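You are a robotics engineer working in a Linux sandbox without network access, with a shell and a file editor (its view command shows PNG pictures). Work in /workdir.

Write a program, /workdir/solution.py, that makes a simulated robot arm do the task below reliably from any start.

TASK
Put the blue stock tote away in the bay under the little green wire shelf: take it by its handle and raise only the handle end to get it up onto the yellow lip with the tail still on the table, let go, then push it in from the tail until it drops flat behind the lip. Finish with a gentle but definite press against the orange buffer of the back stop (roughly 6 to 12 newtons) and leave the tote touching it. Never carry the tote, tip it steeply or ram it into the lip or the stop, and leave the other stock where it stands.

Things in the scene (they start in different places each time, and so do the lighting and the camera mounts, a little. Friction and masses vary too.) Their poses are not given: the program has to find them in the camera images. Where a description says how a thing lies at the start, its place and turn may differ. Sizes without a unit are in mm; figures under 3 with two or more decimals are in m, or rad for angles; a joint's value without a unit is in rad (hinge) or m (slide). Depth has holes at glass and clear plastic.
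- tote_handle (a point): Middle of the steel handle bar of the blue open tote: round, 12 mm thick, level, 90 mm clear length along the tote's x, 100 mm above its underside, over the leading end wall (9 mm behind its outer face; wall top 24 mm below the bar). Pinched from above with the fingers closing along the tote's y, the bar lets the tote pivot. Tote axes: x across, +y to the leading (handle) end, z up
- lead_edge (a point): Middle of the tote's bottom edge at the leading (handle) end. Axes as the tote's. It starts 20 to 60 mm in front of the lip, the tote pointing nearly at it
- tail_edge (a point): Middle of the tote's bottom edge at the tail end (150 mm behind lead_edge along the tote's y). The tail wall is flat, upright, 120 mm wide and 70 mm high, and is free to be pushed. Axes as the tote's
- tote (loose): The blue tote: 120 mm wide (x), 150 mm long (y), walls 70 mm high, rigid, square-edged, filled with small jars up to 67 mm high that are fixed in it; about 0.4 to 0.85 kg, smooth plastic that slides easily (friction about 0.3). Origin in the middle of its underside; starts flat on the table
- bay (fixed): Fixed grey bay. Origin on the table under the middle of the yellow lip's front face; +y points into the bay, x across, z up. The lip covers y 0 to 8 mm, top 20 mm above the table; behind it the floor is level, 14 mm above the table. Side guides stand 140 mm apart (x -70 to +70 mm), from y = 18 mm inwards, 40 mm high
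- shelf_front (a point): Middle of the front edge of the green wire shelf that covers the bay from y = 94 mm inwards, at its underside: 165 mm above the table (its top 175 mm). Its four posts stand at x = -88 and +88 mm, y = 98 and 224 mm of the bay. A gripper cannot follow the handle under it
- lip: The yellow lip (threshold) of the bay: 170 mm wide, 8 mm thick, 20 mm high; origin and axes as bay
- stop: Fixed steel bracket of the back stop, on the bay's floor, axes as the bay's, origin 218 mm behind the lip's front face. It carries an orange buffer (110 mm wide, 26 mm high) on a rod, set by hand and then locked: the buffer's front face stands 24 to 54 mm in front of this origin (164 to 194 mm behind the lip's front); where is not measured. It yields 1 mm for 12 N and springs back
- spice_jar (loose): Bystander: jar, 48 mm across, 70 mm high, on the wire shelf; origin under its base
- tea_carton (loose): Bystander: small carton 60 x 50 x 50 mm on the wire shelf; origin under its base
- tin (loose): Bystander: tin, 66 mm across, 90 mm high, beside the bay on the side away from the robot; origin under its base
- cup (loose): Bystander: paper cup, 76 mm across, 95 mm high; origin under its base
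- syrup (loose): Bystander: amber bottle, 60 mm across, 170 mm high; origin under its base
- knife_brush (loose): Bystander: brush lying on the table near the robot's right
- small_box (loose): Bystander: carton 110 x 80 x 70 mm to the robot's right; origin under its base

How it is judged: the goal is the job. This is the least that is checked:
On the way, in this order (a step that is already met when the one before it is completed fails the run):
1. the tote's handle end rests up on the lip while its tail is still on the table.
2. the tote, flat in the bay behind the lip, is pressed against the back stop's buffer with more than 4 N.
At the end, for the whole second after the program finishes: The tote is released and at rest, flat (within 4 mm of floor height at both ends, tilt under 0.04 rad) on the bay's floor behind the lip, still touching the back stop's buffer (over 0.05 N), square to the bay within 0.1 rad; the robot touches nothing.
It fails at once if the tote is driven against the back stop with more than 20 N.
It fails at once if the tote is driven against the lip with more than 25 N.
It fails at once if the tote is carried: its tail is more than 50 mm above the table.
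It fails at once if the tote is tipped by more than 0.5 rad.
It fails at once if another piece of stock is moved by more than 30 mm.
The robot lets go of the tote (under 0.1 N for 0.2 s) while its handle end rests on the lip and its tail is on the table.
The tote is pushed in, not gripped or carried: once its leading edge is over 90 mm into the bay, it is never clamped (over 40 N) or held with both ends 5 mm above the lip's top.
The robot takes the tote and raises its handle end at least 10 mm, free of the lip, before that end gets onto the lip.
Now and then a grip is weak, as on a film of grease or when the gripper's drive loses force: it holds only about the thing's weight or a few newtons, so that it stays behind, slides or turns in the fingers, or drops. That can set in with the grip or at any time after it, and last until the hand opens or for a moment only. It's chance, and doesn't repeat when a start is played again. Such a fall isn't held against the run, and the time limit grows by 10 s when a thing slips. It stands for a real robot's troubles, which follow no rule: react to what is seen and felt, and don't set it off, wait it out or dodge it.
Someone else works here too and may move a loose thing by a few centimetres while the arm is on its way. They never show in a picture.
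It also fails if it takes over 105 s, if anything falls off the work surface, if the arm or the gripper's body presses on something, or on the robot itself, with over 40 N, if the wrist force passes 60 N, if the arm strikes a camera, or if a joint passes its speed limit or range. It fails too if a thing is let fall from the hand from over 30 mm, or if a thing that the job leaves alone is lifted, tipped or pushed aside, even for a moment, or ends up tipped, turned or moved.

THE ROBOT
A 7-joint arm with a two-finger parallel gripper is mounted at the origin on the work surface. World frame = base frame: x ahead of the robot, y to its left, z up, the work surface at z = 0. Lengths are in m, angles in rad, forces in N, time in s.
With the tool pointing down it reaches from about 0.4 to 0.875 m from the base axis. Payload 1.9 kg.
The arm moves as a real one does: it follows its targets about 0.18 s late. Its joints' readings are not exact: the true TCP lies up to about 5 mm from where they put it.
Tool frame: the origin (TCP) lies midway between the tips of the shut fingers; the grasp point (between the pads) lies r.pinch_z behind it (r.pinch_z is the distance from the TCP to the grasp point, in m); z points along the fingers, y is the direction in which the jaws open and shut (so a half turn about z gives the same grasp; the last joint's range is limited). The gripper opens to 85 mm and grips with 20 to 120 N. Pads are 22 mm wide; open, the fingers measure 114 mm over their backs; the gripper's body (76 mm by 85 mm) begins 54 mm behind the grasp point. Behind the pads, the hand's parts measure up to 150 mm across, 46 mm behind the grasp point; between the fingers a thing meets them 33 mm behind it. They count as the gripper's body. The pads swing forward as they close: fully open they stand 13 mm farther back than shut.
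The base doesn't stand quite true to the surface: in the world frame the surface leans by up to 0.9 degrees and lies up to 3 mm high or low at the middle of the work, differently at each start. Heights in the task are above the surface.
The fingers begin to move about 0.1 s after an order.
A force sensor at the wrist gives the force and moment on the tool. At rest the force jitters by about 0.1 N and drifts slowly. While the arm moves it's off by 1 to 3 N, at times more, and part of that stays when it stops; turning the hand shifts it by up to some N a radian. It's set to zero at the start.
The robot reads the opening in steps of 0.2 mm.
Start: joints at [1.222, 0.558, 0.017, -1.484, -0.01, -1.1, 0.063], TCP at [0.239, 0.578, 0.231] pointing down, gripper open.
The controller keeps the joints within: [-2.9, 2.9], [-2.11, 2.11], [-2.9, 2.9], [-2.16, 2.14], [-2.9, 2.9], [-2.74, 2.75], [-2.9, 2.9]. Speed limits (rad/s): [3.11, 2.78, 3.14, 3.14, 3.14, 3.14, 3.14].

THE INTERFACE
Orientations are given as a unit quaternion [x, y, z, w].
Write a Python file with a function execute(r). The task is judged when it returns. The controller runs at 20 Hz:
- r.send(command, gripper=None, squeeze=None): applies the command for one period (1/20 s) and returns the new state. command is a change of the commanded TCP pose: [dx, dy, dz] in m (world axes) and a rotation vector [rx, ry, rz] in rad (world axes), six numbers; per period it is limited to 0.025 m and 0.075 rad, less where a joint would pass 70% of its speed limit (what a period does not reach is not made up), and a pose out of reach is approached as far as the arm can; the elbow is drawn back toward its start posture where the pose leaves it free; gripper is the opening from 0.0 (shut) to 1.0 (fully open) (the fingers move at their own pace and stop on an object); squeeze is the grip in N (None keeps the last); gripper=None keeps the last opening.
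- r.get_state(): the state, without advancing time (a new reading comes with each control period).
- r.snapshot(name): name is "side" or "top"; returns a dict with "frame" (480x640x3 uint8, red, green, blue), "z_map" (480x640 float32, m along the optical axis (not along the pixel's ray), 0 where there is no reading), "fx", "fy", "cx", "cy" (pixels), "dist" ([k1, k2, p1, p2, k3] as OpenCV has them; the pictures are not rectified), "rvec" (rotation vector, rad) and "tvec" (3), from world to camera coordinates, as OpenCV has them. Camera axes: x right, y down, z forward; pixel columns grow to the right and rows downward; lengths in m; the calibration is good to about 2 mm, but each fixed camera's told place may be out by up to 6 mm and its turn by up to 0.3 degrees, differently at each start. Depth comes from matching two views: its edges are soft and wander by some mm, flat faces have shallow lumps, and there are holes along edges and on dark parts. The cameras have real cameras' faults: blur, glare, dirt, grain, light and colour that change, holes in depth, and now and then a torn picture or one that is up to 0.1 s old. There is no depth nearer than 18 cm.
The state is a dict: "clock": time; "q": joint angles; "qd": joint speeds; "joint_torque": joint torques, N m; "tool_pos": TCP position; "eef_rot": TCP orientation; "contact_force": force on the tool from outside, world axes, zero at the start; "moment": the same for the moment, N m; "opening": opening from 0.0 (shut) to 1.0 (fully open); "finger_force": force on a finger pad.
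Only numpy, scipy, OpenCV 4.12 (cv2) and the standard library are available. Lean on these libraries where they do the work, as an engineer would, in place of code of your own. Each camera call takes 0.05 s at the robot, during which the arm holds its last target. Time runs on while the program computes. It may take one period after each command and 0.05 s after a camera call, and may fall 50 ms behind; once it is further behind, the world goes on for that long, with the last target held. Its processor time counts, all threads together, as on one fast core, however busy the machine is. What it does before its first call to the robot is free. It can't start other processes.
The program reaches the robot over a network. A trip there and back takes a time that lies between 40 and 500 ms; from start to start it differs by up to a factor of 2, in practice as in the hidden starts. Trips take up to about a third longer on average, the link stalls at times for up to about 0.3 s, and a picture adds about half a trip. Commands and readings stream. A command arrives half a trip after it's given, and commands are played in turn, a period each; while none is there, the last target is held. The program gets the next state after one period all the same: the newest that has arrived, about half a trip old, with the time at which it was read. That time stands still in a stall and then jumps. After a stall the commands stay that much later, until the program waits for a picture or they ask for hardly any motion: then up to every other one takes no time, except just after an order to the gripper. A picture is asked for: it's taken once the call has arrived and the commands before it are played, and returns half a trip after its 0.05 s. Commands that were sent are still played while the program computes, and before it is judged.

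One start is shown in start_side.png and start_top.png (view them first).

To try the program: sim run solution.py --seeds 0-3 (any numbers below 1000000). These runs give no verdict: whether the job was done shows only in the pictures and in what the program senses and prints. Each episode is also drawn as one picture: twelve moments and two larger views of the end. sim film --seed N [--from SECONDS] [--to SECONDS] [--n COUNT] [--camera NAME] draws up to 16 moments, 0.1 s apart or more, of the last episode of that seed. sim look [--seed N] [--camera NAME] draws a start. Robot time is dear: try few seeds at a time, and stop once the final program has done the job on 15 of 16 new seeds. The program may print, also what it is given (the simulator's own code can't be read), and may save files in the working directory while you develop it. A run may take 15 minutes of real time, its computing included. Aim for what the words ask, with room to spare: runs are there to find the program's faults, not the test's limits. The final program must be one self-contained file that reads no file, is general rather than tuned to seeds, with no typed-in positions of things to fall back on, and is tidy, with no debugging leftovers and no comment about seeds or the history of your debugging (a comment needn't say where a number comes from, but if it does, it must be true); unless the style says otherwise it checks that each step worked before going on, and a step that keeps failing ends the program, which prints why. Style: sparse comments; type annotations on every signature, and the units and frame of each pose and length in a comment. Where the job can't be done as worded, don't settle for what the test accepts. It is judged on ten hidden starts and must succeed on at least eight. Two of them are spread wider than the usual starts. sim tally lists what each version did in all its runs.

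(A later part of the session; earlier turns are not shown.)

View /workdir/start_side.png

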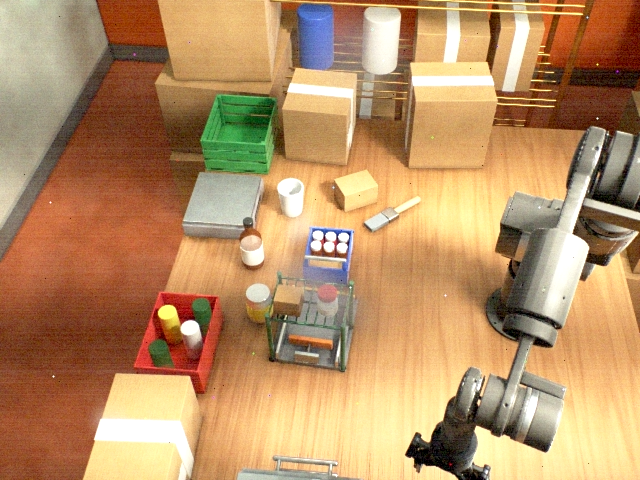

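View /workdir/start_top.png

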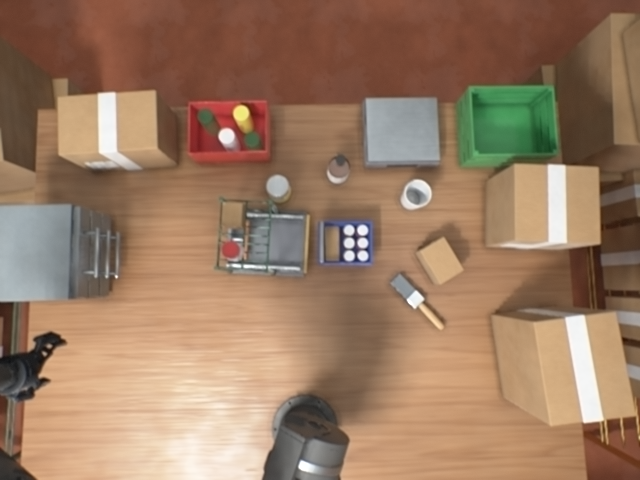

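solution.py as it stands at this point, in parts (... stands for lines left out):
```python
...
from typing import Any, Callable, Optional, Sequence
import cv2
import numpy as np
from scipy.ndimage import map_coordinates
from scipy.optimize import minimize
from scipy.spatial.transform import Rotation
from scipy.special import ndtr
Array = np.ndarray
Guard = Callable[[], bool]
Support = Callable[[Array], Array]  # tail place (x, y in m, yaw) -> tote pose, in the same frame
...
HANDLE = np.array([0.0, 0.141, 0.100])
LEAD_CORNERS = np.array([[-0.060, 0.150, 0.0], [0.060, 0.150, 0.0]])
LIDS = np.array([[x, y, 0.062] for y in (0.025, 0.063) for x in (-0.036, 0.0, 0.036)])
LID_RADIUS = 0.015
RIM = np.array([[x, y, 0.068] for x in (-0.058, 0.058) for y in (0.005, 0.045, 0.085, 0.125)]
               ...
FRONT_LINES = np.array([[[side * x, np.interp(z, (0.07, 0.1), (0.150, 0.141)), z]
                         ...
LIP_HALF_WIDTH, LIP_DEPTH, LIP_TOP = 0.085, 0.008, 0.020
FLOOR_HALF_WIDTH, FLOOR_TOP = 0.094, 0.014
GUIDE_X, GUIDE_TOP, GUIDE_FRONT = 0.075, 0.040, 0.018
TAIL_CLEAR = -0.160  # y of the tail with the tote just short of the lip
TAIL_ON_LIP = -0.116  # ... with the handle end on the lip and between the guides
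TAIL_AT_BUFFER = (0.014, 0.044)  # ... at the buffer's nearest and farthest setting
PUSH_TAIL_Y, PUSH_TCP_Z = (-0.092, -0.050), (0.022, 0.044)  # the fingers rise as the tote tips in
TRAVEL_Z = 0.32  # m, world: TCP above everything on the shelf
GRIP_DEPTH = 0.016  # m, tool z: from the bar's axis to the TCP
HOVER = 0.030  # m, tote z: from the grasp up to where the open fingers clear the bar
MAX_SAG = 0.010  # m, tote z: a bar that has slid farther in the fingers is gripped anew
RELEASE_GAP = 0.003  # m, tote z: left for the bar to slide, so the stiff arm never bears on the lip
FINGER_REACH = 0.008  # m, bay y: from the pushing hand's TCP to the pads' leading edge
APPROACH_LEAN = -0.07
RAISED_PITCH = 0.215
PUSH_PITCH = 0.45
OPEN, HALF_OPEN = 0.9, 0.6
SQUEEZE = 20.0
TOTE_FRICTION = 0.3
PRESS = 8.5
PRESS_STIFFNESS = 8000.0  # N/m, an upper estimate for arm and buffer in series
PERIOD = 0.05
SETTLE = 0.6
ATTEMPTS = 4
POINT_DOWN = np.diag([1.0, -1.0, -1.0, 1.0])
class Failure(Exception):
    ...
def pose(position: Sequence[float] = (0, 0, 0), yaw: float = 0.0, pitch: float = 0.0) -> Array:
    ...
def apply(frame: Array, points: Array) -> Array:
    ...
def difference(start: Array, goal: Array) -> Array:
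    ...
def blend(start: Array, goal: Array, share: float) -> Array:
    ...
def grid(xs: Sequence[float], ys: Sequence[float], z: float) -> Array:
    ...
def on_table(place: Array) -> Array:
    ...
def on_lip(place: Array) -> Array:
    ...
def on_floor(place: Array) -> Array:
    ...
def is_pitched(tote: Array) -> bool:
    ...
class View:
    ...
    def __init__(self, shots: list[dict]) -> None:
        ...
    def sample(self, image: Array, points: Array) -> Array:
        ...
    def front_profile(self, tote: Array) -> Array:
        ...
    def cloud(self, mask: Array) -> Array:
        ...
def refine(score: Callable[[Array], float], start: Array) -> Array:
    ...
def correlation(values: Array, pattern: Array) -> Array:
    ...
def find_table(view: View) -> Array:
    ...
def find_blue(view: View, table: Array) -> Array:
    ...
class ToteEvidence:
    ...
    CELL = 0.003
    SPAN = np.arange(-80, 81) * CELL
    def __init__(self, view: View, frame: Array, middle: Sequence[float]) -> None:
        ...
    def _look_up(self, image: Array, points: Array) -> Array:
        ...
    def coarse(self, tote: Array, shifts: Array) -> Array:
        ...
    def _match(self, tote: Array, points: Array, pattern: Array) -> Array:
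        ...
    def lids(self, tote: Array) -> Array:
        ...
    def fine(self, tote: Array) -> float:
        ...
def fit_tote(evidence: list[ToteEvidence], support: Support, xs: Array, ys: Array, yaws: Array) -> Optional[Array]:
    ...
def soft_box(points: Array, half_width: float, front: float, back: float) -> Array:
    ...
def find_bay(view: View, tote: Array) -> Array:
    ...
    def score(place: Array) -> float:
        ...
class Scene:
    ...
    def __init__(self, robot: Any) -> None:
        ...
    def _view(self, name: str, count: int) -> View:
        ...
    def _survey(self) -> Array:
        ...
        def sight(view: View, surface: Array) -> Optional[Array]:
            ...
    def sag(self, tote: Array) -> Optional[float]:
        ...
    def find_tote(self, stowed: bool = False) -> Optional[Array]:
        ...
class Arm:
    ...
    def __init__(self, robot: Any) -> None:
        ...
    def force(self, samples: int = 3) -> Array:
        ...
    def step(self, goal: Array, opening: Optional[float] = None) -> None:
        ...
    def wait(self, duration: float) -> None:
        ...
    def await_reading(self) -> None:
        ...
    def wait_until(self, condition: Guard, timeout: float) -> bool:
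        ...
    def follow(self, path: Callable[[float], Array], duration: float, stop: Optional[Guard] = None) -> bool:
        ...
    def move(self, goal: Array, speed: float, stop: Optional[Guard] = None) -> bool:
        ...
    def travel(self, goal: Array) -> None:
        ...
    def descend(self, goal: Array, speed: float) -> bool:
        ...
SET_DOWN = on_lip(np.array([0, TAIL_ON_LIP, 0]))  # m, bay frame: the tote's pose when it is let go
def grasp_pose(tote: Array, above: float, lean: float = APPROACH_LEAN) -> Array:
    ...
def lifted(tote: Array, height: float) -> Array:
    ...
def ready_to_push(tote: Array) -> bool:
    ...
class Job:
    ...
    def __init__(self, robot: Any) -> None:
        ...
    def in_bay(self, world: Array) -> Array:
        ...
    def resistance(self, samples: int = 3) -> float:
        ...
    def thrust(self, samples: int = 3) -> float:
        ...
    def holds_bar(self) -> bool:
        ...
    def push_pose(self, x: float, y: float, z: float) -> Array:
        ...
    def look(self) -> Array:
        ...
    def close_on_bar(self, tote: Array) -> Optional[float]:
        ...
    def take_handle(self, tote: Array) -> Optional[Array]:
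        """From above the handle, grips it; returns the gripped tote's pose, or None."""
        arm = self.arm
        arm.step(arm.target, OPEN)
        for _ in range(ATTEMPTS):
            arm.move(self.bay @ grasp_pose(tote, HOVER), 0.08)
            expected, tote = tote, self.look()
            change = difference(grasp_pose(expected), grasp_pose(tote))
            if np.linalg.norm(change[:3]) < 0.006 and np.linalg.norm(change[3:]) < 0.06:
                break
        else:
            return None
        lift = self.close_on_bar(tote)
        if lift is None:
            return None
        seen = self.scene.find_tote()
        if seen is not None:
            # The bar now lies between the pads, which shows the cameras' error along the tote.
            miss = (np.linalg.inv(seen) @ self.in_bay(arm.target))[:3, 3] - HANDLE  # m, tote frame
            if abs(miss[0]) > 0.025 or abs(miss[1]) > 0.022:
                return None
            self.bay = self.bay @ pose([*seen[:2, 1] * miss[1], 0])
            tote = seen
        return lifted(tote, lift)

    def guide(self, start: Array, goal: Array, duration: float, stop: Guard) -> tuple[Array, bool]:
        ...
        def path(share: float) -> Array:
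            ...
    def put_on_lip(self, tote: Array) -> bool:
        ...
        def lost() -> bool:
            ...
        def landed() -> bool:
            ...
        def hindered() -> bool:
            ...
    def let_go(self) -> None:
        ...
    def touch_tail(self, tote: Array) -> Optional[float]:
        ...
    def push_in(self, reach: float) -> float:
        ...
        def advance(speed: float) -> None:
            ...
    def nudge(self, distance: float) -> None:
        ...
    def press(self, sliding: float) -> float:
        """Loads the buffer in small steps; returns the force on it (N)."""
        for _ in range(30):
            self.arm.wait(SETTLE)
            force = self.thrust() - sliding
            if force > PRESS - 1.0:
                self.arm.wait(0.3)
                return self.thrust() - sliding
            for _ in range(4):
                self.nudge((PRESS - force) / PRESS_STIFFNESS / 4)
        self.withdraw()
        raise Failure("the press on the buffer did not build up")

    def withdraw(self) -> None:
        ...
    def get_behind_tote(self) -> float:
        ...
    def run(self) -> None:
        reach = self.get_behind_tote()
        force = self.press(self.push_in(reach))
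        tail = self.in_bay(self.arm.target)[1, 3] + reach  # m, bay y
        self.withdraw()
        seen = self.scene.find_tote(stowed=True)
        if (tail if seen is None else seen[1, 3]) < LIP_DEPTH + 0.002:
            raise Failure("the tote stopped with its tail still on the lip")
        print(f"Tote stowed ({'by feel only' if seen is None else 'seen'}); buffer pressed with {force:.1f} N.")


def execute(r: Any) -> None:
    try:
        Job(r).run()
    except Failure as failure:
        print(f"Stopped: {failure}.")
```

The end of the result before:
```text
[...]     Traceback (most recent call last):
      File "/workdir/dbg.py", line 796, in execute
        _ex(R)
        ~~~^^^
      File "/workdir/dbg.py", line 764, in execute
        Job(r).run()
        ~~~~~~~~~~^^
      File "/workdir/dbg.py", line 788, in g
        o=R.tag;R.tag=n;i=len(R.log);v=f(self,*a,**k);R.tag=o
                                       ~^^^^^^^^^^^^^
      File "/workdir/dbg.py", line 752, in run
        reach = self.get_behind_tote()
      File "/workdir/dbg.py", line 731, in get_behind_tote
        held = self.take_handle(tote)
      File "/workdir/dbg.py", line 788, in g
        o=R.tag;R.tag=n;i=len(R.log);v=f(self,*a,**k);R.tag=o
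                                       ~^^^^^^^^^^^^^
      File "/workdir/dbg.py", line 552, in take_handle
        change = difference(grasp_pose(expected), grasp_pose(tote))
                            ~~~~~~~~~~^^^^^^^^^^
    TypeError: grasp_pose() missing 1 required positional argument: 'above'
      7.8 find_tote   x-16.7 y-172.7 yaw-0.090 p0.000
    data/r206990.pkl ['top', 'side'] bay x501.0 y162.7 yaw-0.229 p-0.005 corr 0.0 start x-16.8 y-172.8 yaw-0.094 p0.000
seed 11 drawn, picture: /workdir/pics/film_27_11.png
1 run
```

```bash
cd /workdir; sed -i 's/difference(grasp_pose(expected), grasp_pose(tote))/difference(expected @ pose(HANDLE), tote @ pose(HANDLE))/' solution.py dbg.py inj1.py inj2.py
sim run inj1.py --seeds 16 | tee o.txt; grep -q Traceback o.txt || { sim run inj2.py --seeds 12; sim run dbg.py --seeds 11; }
```

```text
seed 16: ran (106.77 s, 3.05 s of it while the program computed)
  peaks (forces smoothed over 0.04 s; joint_speed as a share of its limit): {'wrist_N': 11.97, 'joint_speed': 0.32}
  printed:
      8.7 find_tote   x9.1 y-209.1 yaw0.077 p0.000
     10.0 find_tote   x9.5 y-208.9 yaw0.084 p0.000
     15.0 find_tote   x11.9 y-215.2 yaw0.083 p0.000
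     15.0 take_handle x11.9 y-215.2 yaw0.083 p0.019 Fy -0.7 7.1 Fz -4.2 0.7 end [-1.  -0.4 -3.9] op0.129 ff21.6
     16.2 guide       x11.9 y-215.2 yaw0.083 p0.188 False Fy -0.6 5.5 Fz -1.8 14.2 end [-1.6  5.5 14.2] op0.111 ff18.9
    The handle slipped.
     17.9 let_go      None Fy 0.0 1.9 Fz -0.5 2.0 end [-0.8  0.3  0.3] op0.601 ff0.0
     18.7 find_tote   x12.3 y-225.5 yaw0.088 p0.000
     20.2 find_tote   x12.5 y-225.5 yaw0.089 p0.000
     25.2 find_tote   x13.2 y-224.9 yaw0.090 p0.000
     25.2 take_handle x13.2 y-224.9 yaw0.090 p0.019 Fy -1.2 0.9 Fz -4.2 0.6 end [-1.1 -0.4 -3.9] op0.129 ff21.5
     26.7 guide       x13.2 y-224.9 yaw0.090 p0.213 True Fy -1.0 1.7 Fz -4.5 -2.1 end [-0.9 -0.2 -4.1] op0.129 ff21.6
     27.9 guide       x0.0 y-224.9 yaw0.000 p0.213 True Fy -0.5 1.9 Fz -4.4 -0.6 end [ 1.2  1.5 -0.9] op0.129 ff21.9
     28.5 sag         0.0015
     31.1 guide       x0.0 y-188.0 yaw0.000 p0.206 False Fy -1.0 2.0 Fz -3.9 -0.3 end [-0.1  0.2 -0.3] op0.111 ff0.0
    The handle slipped.
     32.7 let_go      None Fy -0.0 1.2 Fz -0.5 0.5 end [-1.1  0.5 -0.2] op0.601 ff0.0
     33.5 find_tote   x-0.4 y-207.9 yaw0.000 p0.000
     35.1 find_tote   x0.0 y-207.6 yaw0.007 p0.000
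     39.9 find_tote   x1.1 y-206.9 yaw0.006 p0.000
     39.9 take_handle x1.1 y-206.9 yaw0.006 p0.019 Fy -0.5 1.8 Fz -4.2 0.8 end [-1.3 -0.3 -4. ] op0.129 ff21.6
     41.5 guide       x1.1 y-206.9 yaw0.006 p0.213 True Fy -0.8 1.9 Fz -4.4 -2.5 end [-1.  -0.5 -3.6] op0.129 ff21.6
     42.2 guide       x0.0 y-206.9 yaw0.000 p0.213 True Fy -0.5 -0.2 Fz -4.0 -3.5 end [-0.9 -0.2 -3.7] op0.129 ff21.6
     42.8 sag         -0.0000
    INJECT drop
     47.3 guide       x0.0 y-125.6 yaw0.000 p0.213 False Fy -0.8 2.6 Fz -3.8 -0.1 end [-1.1  0.7 -0.1] op0.147 ff0.0
    The handle slipped.
     49.2 let_go      None Fy -5.4 1.0 Fz -0.7 1.4 end [-0.9  0.7  0. ] op0.601 ff0.0
     50.1 find_tote   x-0.4 y-130.4 yaw0.006 p0.152
     51.4 find_tote   x-0.9 y-130.9 yaw-0.006 p0.151
     56.4 find_tote   x0.7 y-130.8 yaw-0.005 p0.151
     56.4 take_handle x0.7 y-130.8 yaw-0.005 p0.173 Fy -0.3 1.5 Fz -4.9 0.6 end [-1.3 -0.  -4.7] op0.129 ff21.5
     58.0 guide       x0.7 y-130.8 yaw-0.005 p0.213 True Fy -0.3 2.1 Fz -5.0 -1.5 end [-1.1 -0.2 -3.9] op0.129 ff21.6
     58.7 guide       x0.0 y-130.8 yaw0.000 p0.213 True Fy -0.5 -0.1 Fz -4.1 -3.4 end [-0.8 -0.2 -3.4] op0.129 ff21.7
     59.3 sag         0.0005
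     60.7 guide       x0.0 y-116.0 yaw0.000 p0.213 True Fy -0.7 2.5 Fz -3.8 0.1 end [-1.1 -0.3 -3.3] op0.129 ff21.6
     61.8 guide       x0.0 y-116.0 yaw0.000 p0.191 True Fy -0.5 2.0 Fz -3.6 -0.4 end [ 0.1  1.8 -0.5] op0.129 ff21.9
     63.6 let_go      None Fy 0.2 1.8 Fz -1.3 1.0 end [-1.1  0.7  0.5] op0.601 ff0.0
     66.9 find_tote   x0.5 y-114.8 yaw0.017 p0.172
     72.1 touch_tail  0.0080 Fy -1.7 1.0 Fz -0.8 0.3 end [-0.4 -1.7  0.1] op0.601 ff1.0
     95.6 push_in     1.8349 Fy -4.5 0.7 Fz -2.3 0.9 end [-1.6 -4.5  0.6] op0.601 ff2.3
     99.7 press       7.9215 Fy -10.8 -4.5 Fz 0.6 3.4 end [ -2.9 -10.7   3.2] op0.601 ff5.5
    104.7 withdraw    None Fy -10.8 0.9 Fz -1.1 3.4 end [-0.   0.1 -0.1] op0.601 ff0.0
    105.3 find_tote   x0.2 y31.8 yaw0.007 p0.000
    Tote stowed (seen); buffer pressed with 7.9 N.
    data/r159972.pkl ['top', 'side'] bay x517.1 y-42.4 yaw-0.073 p-0.008 corr 0.0074 start x34.2 y-233.7 yaw0.082 p-0.000
seed 16 drawn, picture: /workdir/pics/film_28_16.png
1 run
seed 12: ran (97.49 s, 1.56 s of it while the program computed)
  peaks (forces smoothed over 0.04 s; joint_speed as a share of its limit): {'wrist_N': 11.44, 'joint_speed': 0.35}
  printed:
      6.8 find_tote   None
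     12.1 find_tote   x-9.9 y-200.6 yaw-0.089 p0.000
     22.4 find_tote   x-9.3 y-200.0 yaw-0.082 p0.000
     22.4 take_handle x-9.3 y-200.0 yaw-0.082 p0.025 Fy -1.2 1.5 Fz -2.6 1.7 end [ 0.5  0.2 -0.2] op0.129 ff20.2
     23.9 guide       x-9.3 y-200.0 yaw-0.082 p0.100 True Fy -1.5 0.8 Fz -2.3 6.4 end [-0.1 -0.  -1.8] op0.129 ff20.1
     24.9 guide       x0.0 y-200.0 yaw-0.000 p0.100 True Fy -0.3 0.6 Fz -2.1 -0.5 end [-0.9  0.5 -1.1] op0.129 ff20.3
     25.5 sag         0.0075
     26.2 guide       x0.0 y-200.0 yaw-0.000 p0.100 True Fy -0.3 1.8 Fz -1.2 0.9 end [0.4 1.8 0.9] op0.129 ff20.2
     29.9 guide       x0.0 y-134.4 yaw-0.000 p0.100 False Fy -4.9 1.5 Fz -3.5 0.7 end [-0.2 -4.9 -3.5] op0.129 ff20.1
    The tote caught on the bay.
     31.8 guide       x0.0 y-200.0 yaw-0.000 p0.100 True Fy -5.3 1.4 Fz -5.6 -1.7 end [ 0.2  0.7 -2.1] op0.129 ff19.8
     33.4 guide       x0.0 y-200.0 yaw-0.000 p0.092 True Fy -0.3 1.3 Fz -2.5 -1.5 end [ 0. -0. -2.] op0.129 ff19.8
     35.1 let_go      None Fy -0.2 1.0 Fz -2.0 0.7 end [ 0.2 -0.2  0.1] op0.601 ff0.0
     35.9 find_tote   x0.6 y-204.1 yaw0.008 p0.000
     37.4 find_tote   x0.2 y-204.5 yaw-0.002 p0.000
     42.2 find_tote   x0.9 y-203.4 yaw0.007 p0.000
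     42.2 take_handle x0.9 y-203.4 yaw0.007 p0.024 Fy -2.2 1.5 Fz -2.5 0.8 end [-0.2 -0.1 -2.2] op0.129 ff21.6
     43.8 guide       x0.9 y-203.4 yaw0.007 p0.213 True Fy -0.4 1.6 Fz -2.2 -0.1 end [-0.3  0.2 -1.1] op0.129 ff21.7
     44.4 guide       x0.0 y-203.4 yaw-0.000 p0.213 True Fy -0.5 0.1 Fz -1.5 -0.8 end [-0.5 -0.4 -1. ] op0.129 ff21.8
     45.0 sag         0.0015
     50.5 guide       x0.0 y-116.0 yaw-0.000 p0.213 True Fy -0.8 2.0 Fz -1.6 1.2 end [-0.1 -0.3 -1.1] op0.129 ff21.6
     51.5 guide       x0.0 y-116.0 yaw-0.000 p0.191 True Fy -0.8 0.2 Fz -1.2 -0.5 end [-1.   0.2 -0.6] op0.129 ff21.6
     53.4 let_go      None Fy 0.1 1.6 Fz -0.2 1.3 end [-0.6  0.2  0.6] op0.601 ff0.0
     56.5 find_tote   x0.4 y-115.0 yaw-0.006 p0.171
     61.6 touch_tail  0.0091 Fy -1.0 1.1 Fz -0.6 1.3 end [-0.3 -1.   0.3] op0.601 ff0.5
     88.7 push_in     1.3304 Fy -4.1 0.2 Fz -1.2 1.8 end [-0.9 -4.1  1.8] op0.601 ff2.0
     91.2 press       7.5190 Fy -10.3 -4.6 Fz 2.0 5.3 end [ -1.6 -10.3   4.8] op0.601 ff5.1
     95.5 withdraw    None Fy -10.3 0.8 Fz -0.6 5.0 end [-0.5 -0.  -0.4] op0.601 ff0.0
     96.0 find_tote   x-1.0 y35.9 yaw0.003 p0.000
    Tote stowed (seen); buffer pressed with 7.5 N.
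    data/r464979.pkl ['top', 'side'] bay x480.0 y37.1 yaw-0.167 p-0.004 corr -0.0007 start x-9.7 y-200.6 yaw-0.087 p-0.000
seed 12 drawn, picture: /workdir/pics/film_29_12.png
1 run
seed 11: ran (61.87 s, 0.56 s of it while the program computed)
  peaks (forces smoothed over 0.04 s; joint_speed as a share of its limit): {'wrist_N': 12.84, 'joint_speed': 0.36}
  printed:
      7.7 find_tote   x-16.6 y-172.5 yaw-0.089 p0.000
     12.7 find_tote   x-16.0 y-179.6 yaw-0.072 p0.000
     12.7 take_handle x-16.0 y-179.6 yaw-0.072 p0.025 Fy -0.9 4.5 Fz -4.3 0.7 end [-0.5 -0.7 -4.1] op0.129 ff21.4
     14.2 guide       x-16.0 y-179.6 yaw-0.072 p0.213 True Fy -1.3 0.4 Fz -4.1 -3.0 end [-0.7 -0.7 -3.9] op0.129 ff21.4
     15.5 guide       x0.0 y-179.6 yaw-0.000 p0.213 True Fy -1.3 1.3 Fz -4.2 -1.0 end [-2.1  0.1 -2.1] op0.129 ff22.1
     16.2 sag         0.0060
     16.9 guide       x0.0 y-179.6 yaw-0.000 p0.213 True Fy -1.5 3.2 Fz -3.6 1.3 end [-0.9  0.5 -2.2] op0.129 ff21.8
     21.0 guide       x0.0 y-116.0 yaw-0.000 p0.213 True Fy -1.7 0.9 Fz -4.1 -1.1 end [-0.6 -1.2 -3.6] op0.129 ff21.2
     22.1 guide       x0.0 y-116.0 yaw-0.000 p0.191 True Fy -1.3 -0.5 Fz -3.7 -2.4 end [-1.2 -1.3 -3.7] op0.129 ff21.2
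     24.0 let_go      None Fy -0.9 0.8 Fz -3.0 0.4 end [-0.7  0.2 -0.2] op0.601 ff0.0
     27.3 find_tote   x0.2 y-116.6 yaw-0.020 p0.169
     32.4 touch_tail  0.0100 Fy -2.1 0.1 Fz -0.6 0.9 end [-0.2 -2.1  0.3] op0.601 ff0.7
     48.1 push_in     2.7689 Fy -4.5 -0.3 Fz -2.5 1.3 end [-0.7 -4.5 -1.7] op0.601 ff1.9
     55.4 press       9.3946 Fy -13.0 -4.5 Fz -1.8 4.1 end [ -1.8 -12.9   2.4] op0.601 ff6.1
     59.8 withdraw    None Fy -13.2 -0.0 Fz -0.3 2.5 end [ 0.2 -0.8  0.1] op0.601 ff0.0
     60.5 find_tote   x-0.9 y19.7 yaw0.005 p0.000
    Tote stowed (seen); buffer pressed with 9.4 N.
    data/r206990.pkl ['top', 'side'] bay x503.3 y169.9 yaw-0.229 p-0.005 corr 0.0072 start x-16.8 y-172.8 yaw-0.094 p0.000
seed 11 drawn, picture: /workdir/pics/film_30_11.png
1 run
```

```bash
cd /workdir; python3 - <<'E'
s=open('solution.py').read()
s=s.replace("for _ in range(30):\n            self.arm.wait(SETTLE)","for _ in range(45):\n            self.arm.wait(SETTLE)")
i=s.index("        if (tail if seen is None");j=s.index("\n\ndef execute")
s=s[:i]+'''        if seen is not None:
            tail = seen[1, 3]
        if tail < LIP_DEPTH + 0.002:
            raise Failure("the tote stopped with its tail still on the lip")
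        if seen is not None and abs(seen[1, 0]) > 0.1:
            raise Failure("the tote lies askew in the bay")
        print(f"Tote stowed, tail {'felt' if seen is None else 'seen'} {1000 * tail:.0f} mm into the bay; "
              f"buffer pressed with {force:.1f} N.")
'''+s[j:]
open('solution.py','w').write(s)
E
sed -n 1,60p solution.py; sed -n '/- the job/,$p' solution.py; awk 'length>120' solution.py; python3 -c "import solution"
```

```text
"""Puts the blue tote away: handle end onto the lip, let go, push from the tail, press the buffer.

Lengths are in m, angles in rad, forces in N, times in s. A pose is a 4x4 matrix.
Frames: world (robot base), table (the world laid onto the work surface), bay and tote (as in
the task). A tote's pose has its origin at tail_edge, about which the tote pitches.
"""
from typing import Any, Callable, Optional, Sequence

import cv2
import numpy as np
from scipy.ndimage import map_coordinates
from scipy.optimize import minimize
from scipy.spatial.transform import Rotation
from scipy.special import ndtr

Array = np.ndarray
Guard = Callable[[], bool]
Support = Callable[[Array], Array]  # tail place (x, y in m, yaw) -> tote pose, in the same frame

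# Tote frame (origin at tail_edge), m.
HANDLE = np.array([0.0, 0.141, 0.100])
LEAD_CORNERS = np.array([[-0.060, 0.150, 0.0], [0.060, 0.150, 0.0]])
LIDS = np.array([[x, y, 0.062] for y in (0.025, 0.063) for x in (-0.036, 0.0, 0.036)])
LID_RADIUS = 0.015
RIM = np.array([[x, y, 0.068] for x in (-0.058, 0.058) for y in (0.005, 0.045, 0.085, 0.125)]
               + [[x, 0.002, 0.068] for x in (-0.02, 0.02)]
               + [[x, 0.150, 0.055] for x in (-0.04, 0.04)])
# Lines up the leading wall and over the bar, on both sides of the fingers.
FRONT_LINES = np.array([[[side * x, np.interp(z, (0.07, 0.1), (0.150, 0.141)), z]
                         for z in np.arange(0.046, 0.110, 0.002)]
                        for side in (-1, 1) for x in (0.026, 0.032, 0.038, 0.044)])

# Bay frame, m.
LIP_HALF_WIDTH, LIP_DEPTH, LIP_TOP = 0.085, 0.008, 0.020
FLOOR_HALF_WIDTH, FLOOR_TOP = 0.094, 0.014
GUIDE_X, GUIDE_TOP, GUIDE_FRONT = 0.075, 0.040, 0.018
TAIL_CLEAR = -0.160  # y of the tail with the tote just short of the lip
TAIL_ON_LIP = -0.116  # ... with the handle end on the lip and between the guides
TAIL_AT_BUFFER = (0.014, 0.044)  # ... at the buffer's nearest and farthest setting
PUSH_TAIL_Y, PUSH_TCP_Z = (-0.092, -0.050), (0.022, 0.044)  # the fingers rise as the tote tips in

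TRAVEL_Z = 0.32  # m, world: TCP above everything on the shelf
GRIP_DEPTH = 0.016  # m, tool z: from the bar's axis to the TCP
HOVER = 0.030  # m, tote z: from the grasp up to where the open fingers clear the bar
MAX_SAG = 0.010  # m, tote z: a bar that has slid farther in the fingers is gripped anew
RELEASE_GAP = 0.003  # m, tote z: left for the bar to slide, so the stiff arm never bears on the lip
FINGER_REACH = 0.008  # m, bay y: from the pushing hand's TCP to the pads' leading edge
APPROACH_LEAN = -0.07
RAISED_PITCH = 0.215
PUSH_PITCH = 0.45
OPEN, HALF_OPEN = 0.9, 0.6
SQUEEZE = 20.0
TOTE_FRICTION = 0.3
PRESS = 8.5
PRESS_STIFFNESS = 8000.0  # N/m, an upper estimate for arm and buffer in series
PERIOD = 0.05
SETTLE = 0.6
ATTEMPTS = 4
POINT_DOWN = np.diag([1.0, -1.0, -1.0, 1.0])

# ---------------------------------------------------------------- the job

SET_DOWN = on_lip(np.array([0, TAIL_ON_LIP, 0]))  # m, bay frame: the tote's pose when it is let go


def grasp_pose(tote: Array, above: float, lean: float = APPROACH_LEAN) -> Array:
    """TCP pose `above` the grasp along the tote's z, pitched about the bar (m, the tote pose's frame)."""
    return tote @ pose(HANDLE + [0, 0, above], pitch=lean) @ pose([0, 0, -GRIP_DEPTH]) @ POINT_DOWN


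def lifted(tote: Array, height: float) -> Array:
    """A tote pose (m, bay frame) pitched about its tail until the handle is higher by height (m)."""
    return tote @ pose(pitch=height / HANDLE[1])


def ready_to_push(tote: Array) -> bool:
    """Whether the tote (m, bay frame) rests on the lip, lined up and started between the guides."""
    corners = apply(tote, LEAD_CORNERS)
    return bool(is_pitched(tote) and corners[:, 1].min() > GUIDE_FRONT + 0.004
                and abs(corners[:, 0].mean()) < 0.011 and abs(tote[0, 3]) < 0.012)


class Job:
    """The steps of the task. Tote poses are in m in the bay frame."""

    def __init__(self, robot: Any) -> None:
        self.scene = Scene(robot)
        self.arm = Arm(robot)
        self.bay = self.scene.bay  # m, world; corrected by touch
        self.empty_hand = np.zeros(3)  # N, world: the wrist's reading just before the grip
        self.bar_opening = 0.0  # the opening read with the bar between the pads

    def in_bay(self, world: Array) -> Array:
        """A pose (m, world) expressed in the bay frame."""
        return np.linalg.inv(self.bay) @ world

    def resistance(self, samples: int = 3) -> float:
        """Wrist force (N) against moving into the bay."""
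        return float(-self.arm.force(samples) @ self.bay[:3, 1])

    def thrust(self, samples: int = 3) -> float:
        """Resistance (N) less the friction that the fingers add by bearing down on the tote."""
        return self.resistance(samples) - TOTE_FRICTION * float(self.arm.force(samples)[2])

    def holds_bar(self) -> bool:
        return self.arm.state["opening"] > self.bar_opening - 0.012 and self.arm.state["finger_force"] > 0.2

    def push_pose(self, x: float, y: float, z: float) -> Array:
        """Pose (m, world) for pushing with both fingertips side by side, TCP at x, y, z (m, bay frame)."""
        return self.bay @ pose([x, y, z], pitch=PUSH_PITCH) @ pose(yaw=np.pi / 2) @ POINT_DOWN

    def look(self) -> Array:
        """Finds the tote, taking the arm out of the way and back if it hides it."""
        tote = self.scene.find_tote()
        if tote is None:
            here = self.arm.target
            self.arm.travel(self.arm.home)
            tote = self.scene.find_tote()
            if tote is None:
                raise Failure("lost sight of the tote")
            self.arm.travel(pose([0, 0, 0.02]) @ here)
        return tote

    def close_on_bar(self, tote: Array) -> Optional[float]:
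        """Pinches the bar; returns how far (m, world z) that has lifted it, or None if it is not held.

        The fingers close with the hand already rising and pitching about the tail: a hand that
        starts upwards from rest dips first, and would press the tote into the table.
        """
        arm = self.arm
        low, high = self.bay @ grasp_pose(tote, -0.007), self.bay @ grasp_pose(tote, 0.003, 0.035)  # m, world
        if not arm.descend(low, 0.028):
            return None
        arm.wait(0.3)
        self.empty_hand, first = arm.force(5), len(arm.readings)
        for share in np.linspace(0, 1, 35):
            arm.step(blend(low, high, share), np.interp(share, (0, 0.8), (OPEN, 0)))
        arm.wait(SETTLE)
        arm.wait_until(lambda: arm.state["opening"] < 0.17, 1.0)
        arm.wait(0.15)
        self.bar_opening = arm.state["opening"]
        if not 0.1 < self.bar_opening < 0.17:
            return None
        # With little travel left, the fingertips cannot wedge a slipping bar downwards.
        arm.step(arm.target, self.bar_opening - 0.025)
        pinched = next(state for state in arm.readings[first:] if state["opening"] < self.bar_opening + 0.005)
        return float(arm.target[2, 3] - pinched["tool_pos"][2])

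    def take_handle(self, tote: Array) -> Optional[Array]:
        """From above the handle, grips it; returns the gripped tote's pose, or None."""
        arm = self.arm
        arm.step(arm.target, OPEN)
        for _ in range(ATTEMPTS):
            arm.move(self.bay @ grasp_pose(tote, HOVER), 0.08)
            expected, tote = tote, self.look()
            change = difference(expected @ pose(HANDLE), tote @ pose(HANDLE))
            if np.linalg.norm(change[:3]) < 0.006 and np.linalg.norm(change[3:]) < 0.06:
                break
        else:
            return None
        lift = self.close_on_bar(tote)
        if lift is None:
            return None
        seen = self.scene.find_tote()
        if seen is not None:
            # The bar now lies between the pads, which shows the cameras' error along the tote.
            miss = (np.linalg.inv(seen) @ self.in_bay(arm.target))[:3, 3] - HANDLE  # m, tote frame
            if abs(miss[0]) > 0.025 or abs(miss[1]) > 0.022:
                return None
            self.bay = self.bay @ pose([*seen[:2, 1] * miss[1], 0])
            tote = seen
        return lifted(tote, lift)

    def guide(self, start: Array, goal: Array, duration: float, stop: Guard) -> tuple[Array, bool]:
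        """Leads the held tote from one pose to another; returns where it got to and whether it arrived.

        The hand keeps pitching up on the bar, so that friction there holds the tail on the table.
        """
        bar = pose(HANDLE)
        grip = np.linalg.inv(start @ bar) @ self.in_bay(self.arm.target)
        lean = 0.03 + 0.3 * max(0.0, start[2, 1] - goal[2, 1])
        reached = start

        def path(share: float) -> Array:
            nonlocal reached
            reached = blend(start, goal, share)
            return self.bay @ reached @ bar @ pose(pitch=lean * share) @ grip

        arrived = self.arm.follow(path, duration, stop)
        return reached, arrived

    def put_on_lip(self, tote: Array) -> bool:
        """Raises the held handle end, lines the tote up and draws it over the lip, ready to let go."""
        arm = self.arm

        def lost() -> bool:
            return not self.holds_bar()

        def landed() -> bool:
            return arm.force(2)[2] - self.empty_hand[2] > 4.0

        def hindered() -> bool:
            return lost() or landed() or (self.empty_hand - arm.force(5)) @ self.bay[:3, 1] > 4.0

        x, y, yaw = tote[0, 3], tote[1, 3], np.arctan2(tote[1, 0], tote[0, 0])
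        support = on_lip if is_pitched(tote) else on_table
        if support is on_table:
            y = min(y - max(0.0, apply(tote, LEAD_CORNERS)[:, 1].max() + 0.012), TAIL_CLEAR)
        swing = max(abs(x), abs(apply(tote, HANDLE)[0]))  # m, bay x
        lined_up, over_lip = pose([0, y, 0], 0, RAISED_PITCH), pose([0, TAIL_ON_LIP, 0], 0, RAISED_PITCH)

        tote, going = self.guide(tote, pose([x, y, 0], yaw, RAISED_PITCH), 1.5, lost)
        if going:
            tote, going = self.guide(tote, lined_up, 0.6 + swing / 0.025, lost)
        sag = 0.0  # m, tote z
        if going:
            arm.wait(0.3)
            sag = max(self.scene.sag(tote) or 0.0, 0.0)
            tote, going = lifted(tote, -sag), sag < MAX_SAG
        if going and sag > 0.004:
            tote, going = self.guide(tote, lined_up, 0.7, lost)
        if going:
            tote, going = self.guide(tote, over_lip, 0.6 + abs(TAIL_ON_LIP - y) / 0.018, hindered)
        if going:
            self.guide(tote, lifted(SET_DOWN, RELEASE_GAP), 1.0, landed)
            arm.wait(0.2)
            return True
        print("The handle slipped." if lost() or sag >= MAX_SAG else "The tote caught on the bay.")
        if not lost() and not landed():
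            back = pose(lined_up[:3, 3] - tote[:3, 3]) @ tote
            tote, _ = self.guide(tote, back, 0.3 + abs(tote[1, 3] - y) / 0.04, lost)
            unseen_sag = 0.0 if sag >= MAX_SAG else MAX_SAG
            self.guide(tote, lifted(support(np.array([0, y, 0])), RELEASE_GAP + unseen_sag), 1.5, landed)
        return False

    def let_go(self) -> None:
        """Opens the fingers and draws them up clear of the handle."""
        arm = self.arm
        for opening in np.linspace(min(arm.state["opening"], HALF_OPEN), HALF_OPEN, 10):
            arm.step(arm.target, opening)
        if not arm.wait_until(lambda: arm.state["opening"] > HALF_OPEN - 0.1, 3.0):
            raise Failure("the gripper does not open")
        arm.move(arm.target @ pose([0, 0, -0.055]), 0.06)

    def touch_tail(self, tote: Array) -> Optional[float]:
        """From above and behind the tail, feels for it; returns how far (m, bay y) it leads the TCP."""
        arm = self.arm
        x, tail, z = tote[0, 3] / 2, tote[1, 3], PUSH_TCP_Z[0]
        overhang = (z + FINGER_REACH) * tote[2, 1]  # m, bay y: the tail wall leans back
        expected = tail - overhang - FINGER_REACH
        behind = expected - 0.024
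        above = self.push_pose(x, behind, 0.10)
        arm.move(above, 0.1)
        if not arm.descend(self.push_pose(x, behind, z), 0.05):
            return None
        arm.wait(SETTLE)
        free = self.resistance(6)
        for y in np.arange(behind, expected + 0.022, 0.012 * PERIOD):
            arm.step(self.push_pose(x, y, z))
            arm.await_reading()
            if arm.state["finger_force"] > 0.2 or self.resistance() - free > 2.5:
                touch = self.in_bay(pose(arm.state["tool_pos"]))[1, 3]
                if touch < expected - 0.018:
                    break
                # A touch felt late must not make the buffer seem farther off than it is.
                return tail - overhang - min(touch, expected + 0.004)
        arm.move(self.push_pose(x, behind - 0.005, z), 0.05)
        arm.move(above, 0.08)
        return None

    def push_in(self, reach: float) -> float:
        """Pushes the tote, whose tail leads the TCP by reach (m, bay y), over the lip up to the buffer.

        Returns the thrust (N) that sliding alone gives.
        """
        arm = self.arm
        x, y, _ = self.in_bay(arm.target)[:3, 3]
        tail, start = y + reach, self.resistance()

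        def advance(speed: float) -> None:
            nonlocal tail
            tail += speed * PERIOD
            arm.step(self.push_pose(np.interp(tail, PUSH_TAIL_Y, (x, 0)), tail - reach,
                                    np.interp(tail, PUSH_TAIL_Y, PUSH_TCP_Z)))
            arm.await_reading()

        creep_from = TAIL_AT_BUFFER[0] - 0.005
        while tail < creep_from:
            advance(np.clip(2.0 * (creep_from - tail), 0.003, 0.02))
            if self.resistance(2) - start > 9.0:
                arm.move(pose(-0.02 * self.bay[:3, 1]) @ arm.target, 0.05)
                raise Failure("the tote jammed on its way into the bay")
        sliding = [self.thrust(20)] * 20
        while self.thrust(2) - np.median(sliding[-80:]) < 2.0:
            if tail > TAIL_AT_BUFFER[1] + 0.012:
                self.withdraw()
                raise Failure("the buffer was not met within its range")
            advance(0.0015)
            sliding.append(self.thrust(1))
        return float(np.median(sliding[-80:]))

    def nudge(self, distance: float) -> None:
        """Moves the hand by a distance (m, bay y) in one period."""
        self.arm.step(pose(distance * self.bay[:3, 1]) @ self.arm.target)

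    def press(self, sliding: float) -> float:
        """Loads the buffer in small steps; returns the force on it (N)."""
        for _ in range(45):
            self.arm.wait(SETTLE)
            force = self.thrust() - sliding
            if force > PRESS - 1.0:
                self.arm.wait(0.3)
                return self.thrust() - sliding
            for _ in range(4):
                self.nudge((PRESS - force) / PRESS_STIFFNESS / 4)
        self.withdraw()
        raise Failure("the press on the buffer did not build up")

    def withdraw(self) -> None:
        """Unloads the buffer slowly, so that it does not throw the tote back, then moves clear."""
        arm = self.arm
        for _ in range(160):
            self.nudge(-0.002 * PERIOD)
            if arm.state["finger_force"] < 0.05:
                break
        arm.move(pose(self.bay[:3, :3] @ [0, -0.04, 0.02]) @ arm.target, 0.04)

    def get_behind_tote(self) -> float:
        """Gets the tote onto the lip and the fingers onto its tail; returns the reach (m, bay y)."""
        arm, tote = self.arm, self.scene.start_tote
        arm.travel(self.bay @ grasp_pose(tote, HOVER))
        clear = self.push_pose(0, TAIL_ON_LIP - 0.04, 0.16)  # m, world: above and behind the tote
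        for _ in range(ATTEMPTS):
            if not ready_to_push(tote):
                held = self.take_handle(tote)
                if held is None:
                    print("The grip missed the handle.")
                placed = held is not None and self.put_on_lip(held)
                self.let_go()
                tote = SET_DOWN if placed else self.look()
                if not ready_to_push(tote):
                    continue
            arm.move(clear, 0.1)
            tote = self.look()
            if not ready_to_push(tote):
                print("The tote does not lie well on the lip.")
                arm.move(self.bay @ grasp_pose(tote, 2 * HOVER), 0.1)
                continue
            reach = self.touch_tail(tote)
            if reach is not None:
                return reach
            print("The tail was not felt where it was seen.")
        raise Failure("could not get the tote onto the lip and the fingers behind it")

    def run(self) -> None:
        reach = self.get_behind_tote()
        force = self.press(self.push_in(reach))
        tail = self.in_bay(self.arm.target)[1, 3] + reach  # m, bay y
        self.withdraw()
        seen = self.scene.find_tote(stowed=True)
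        if seen is not None:
            tail = seen[1, 3]
        if tail < LIP_DEPTH + 0.002:
            raise Failure("the tote stopped with its tail still on the lip")
        if seen is not None and abs(seen[1, 0]) > 0.1:
            raise Failure("the tote lies askew in the bay")
        print(f"Tote stowed, tail {'felt' if seen is None else 'seen'} {1000 * tail:.0f} mm into the bay; "
              f"buffer pressed with {force:.1f} N.")


def execute(r: Any) -> None:
    try:
        Job(r).run()
    except Failure as failure:
        print(f"Stopped: {failure}.")
```

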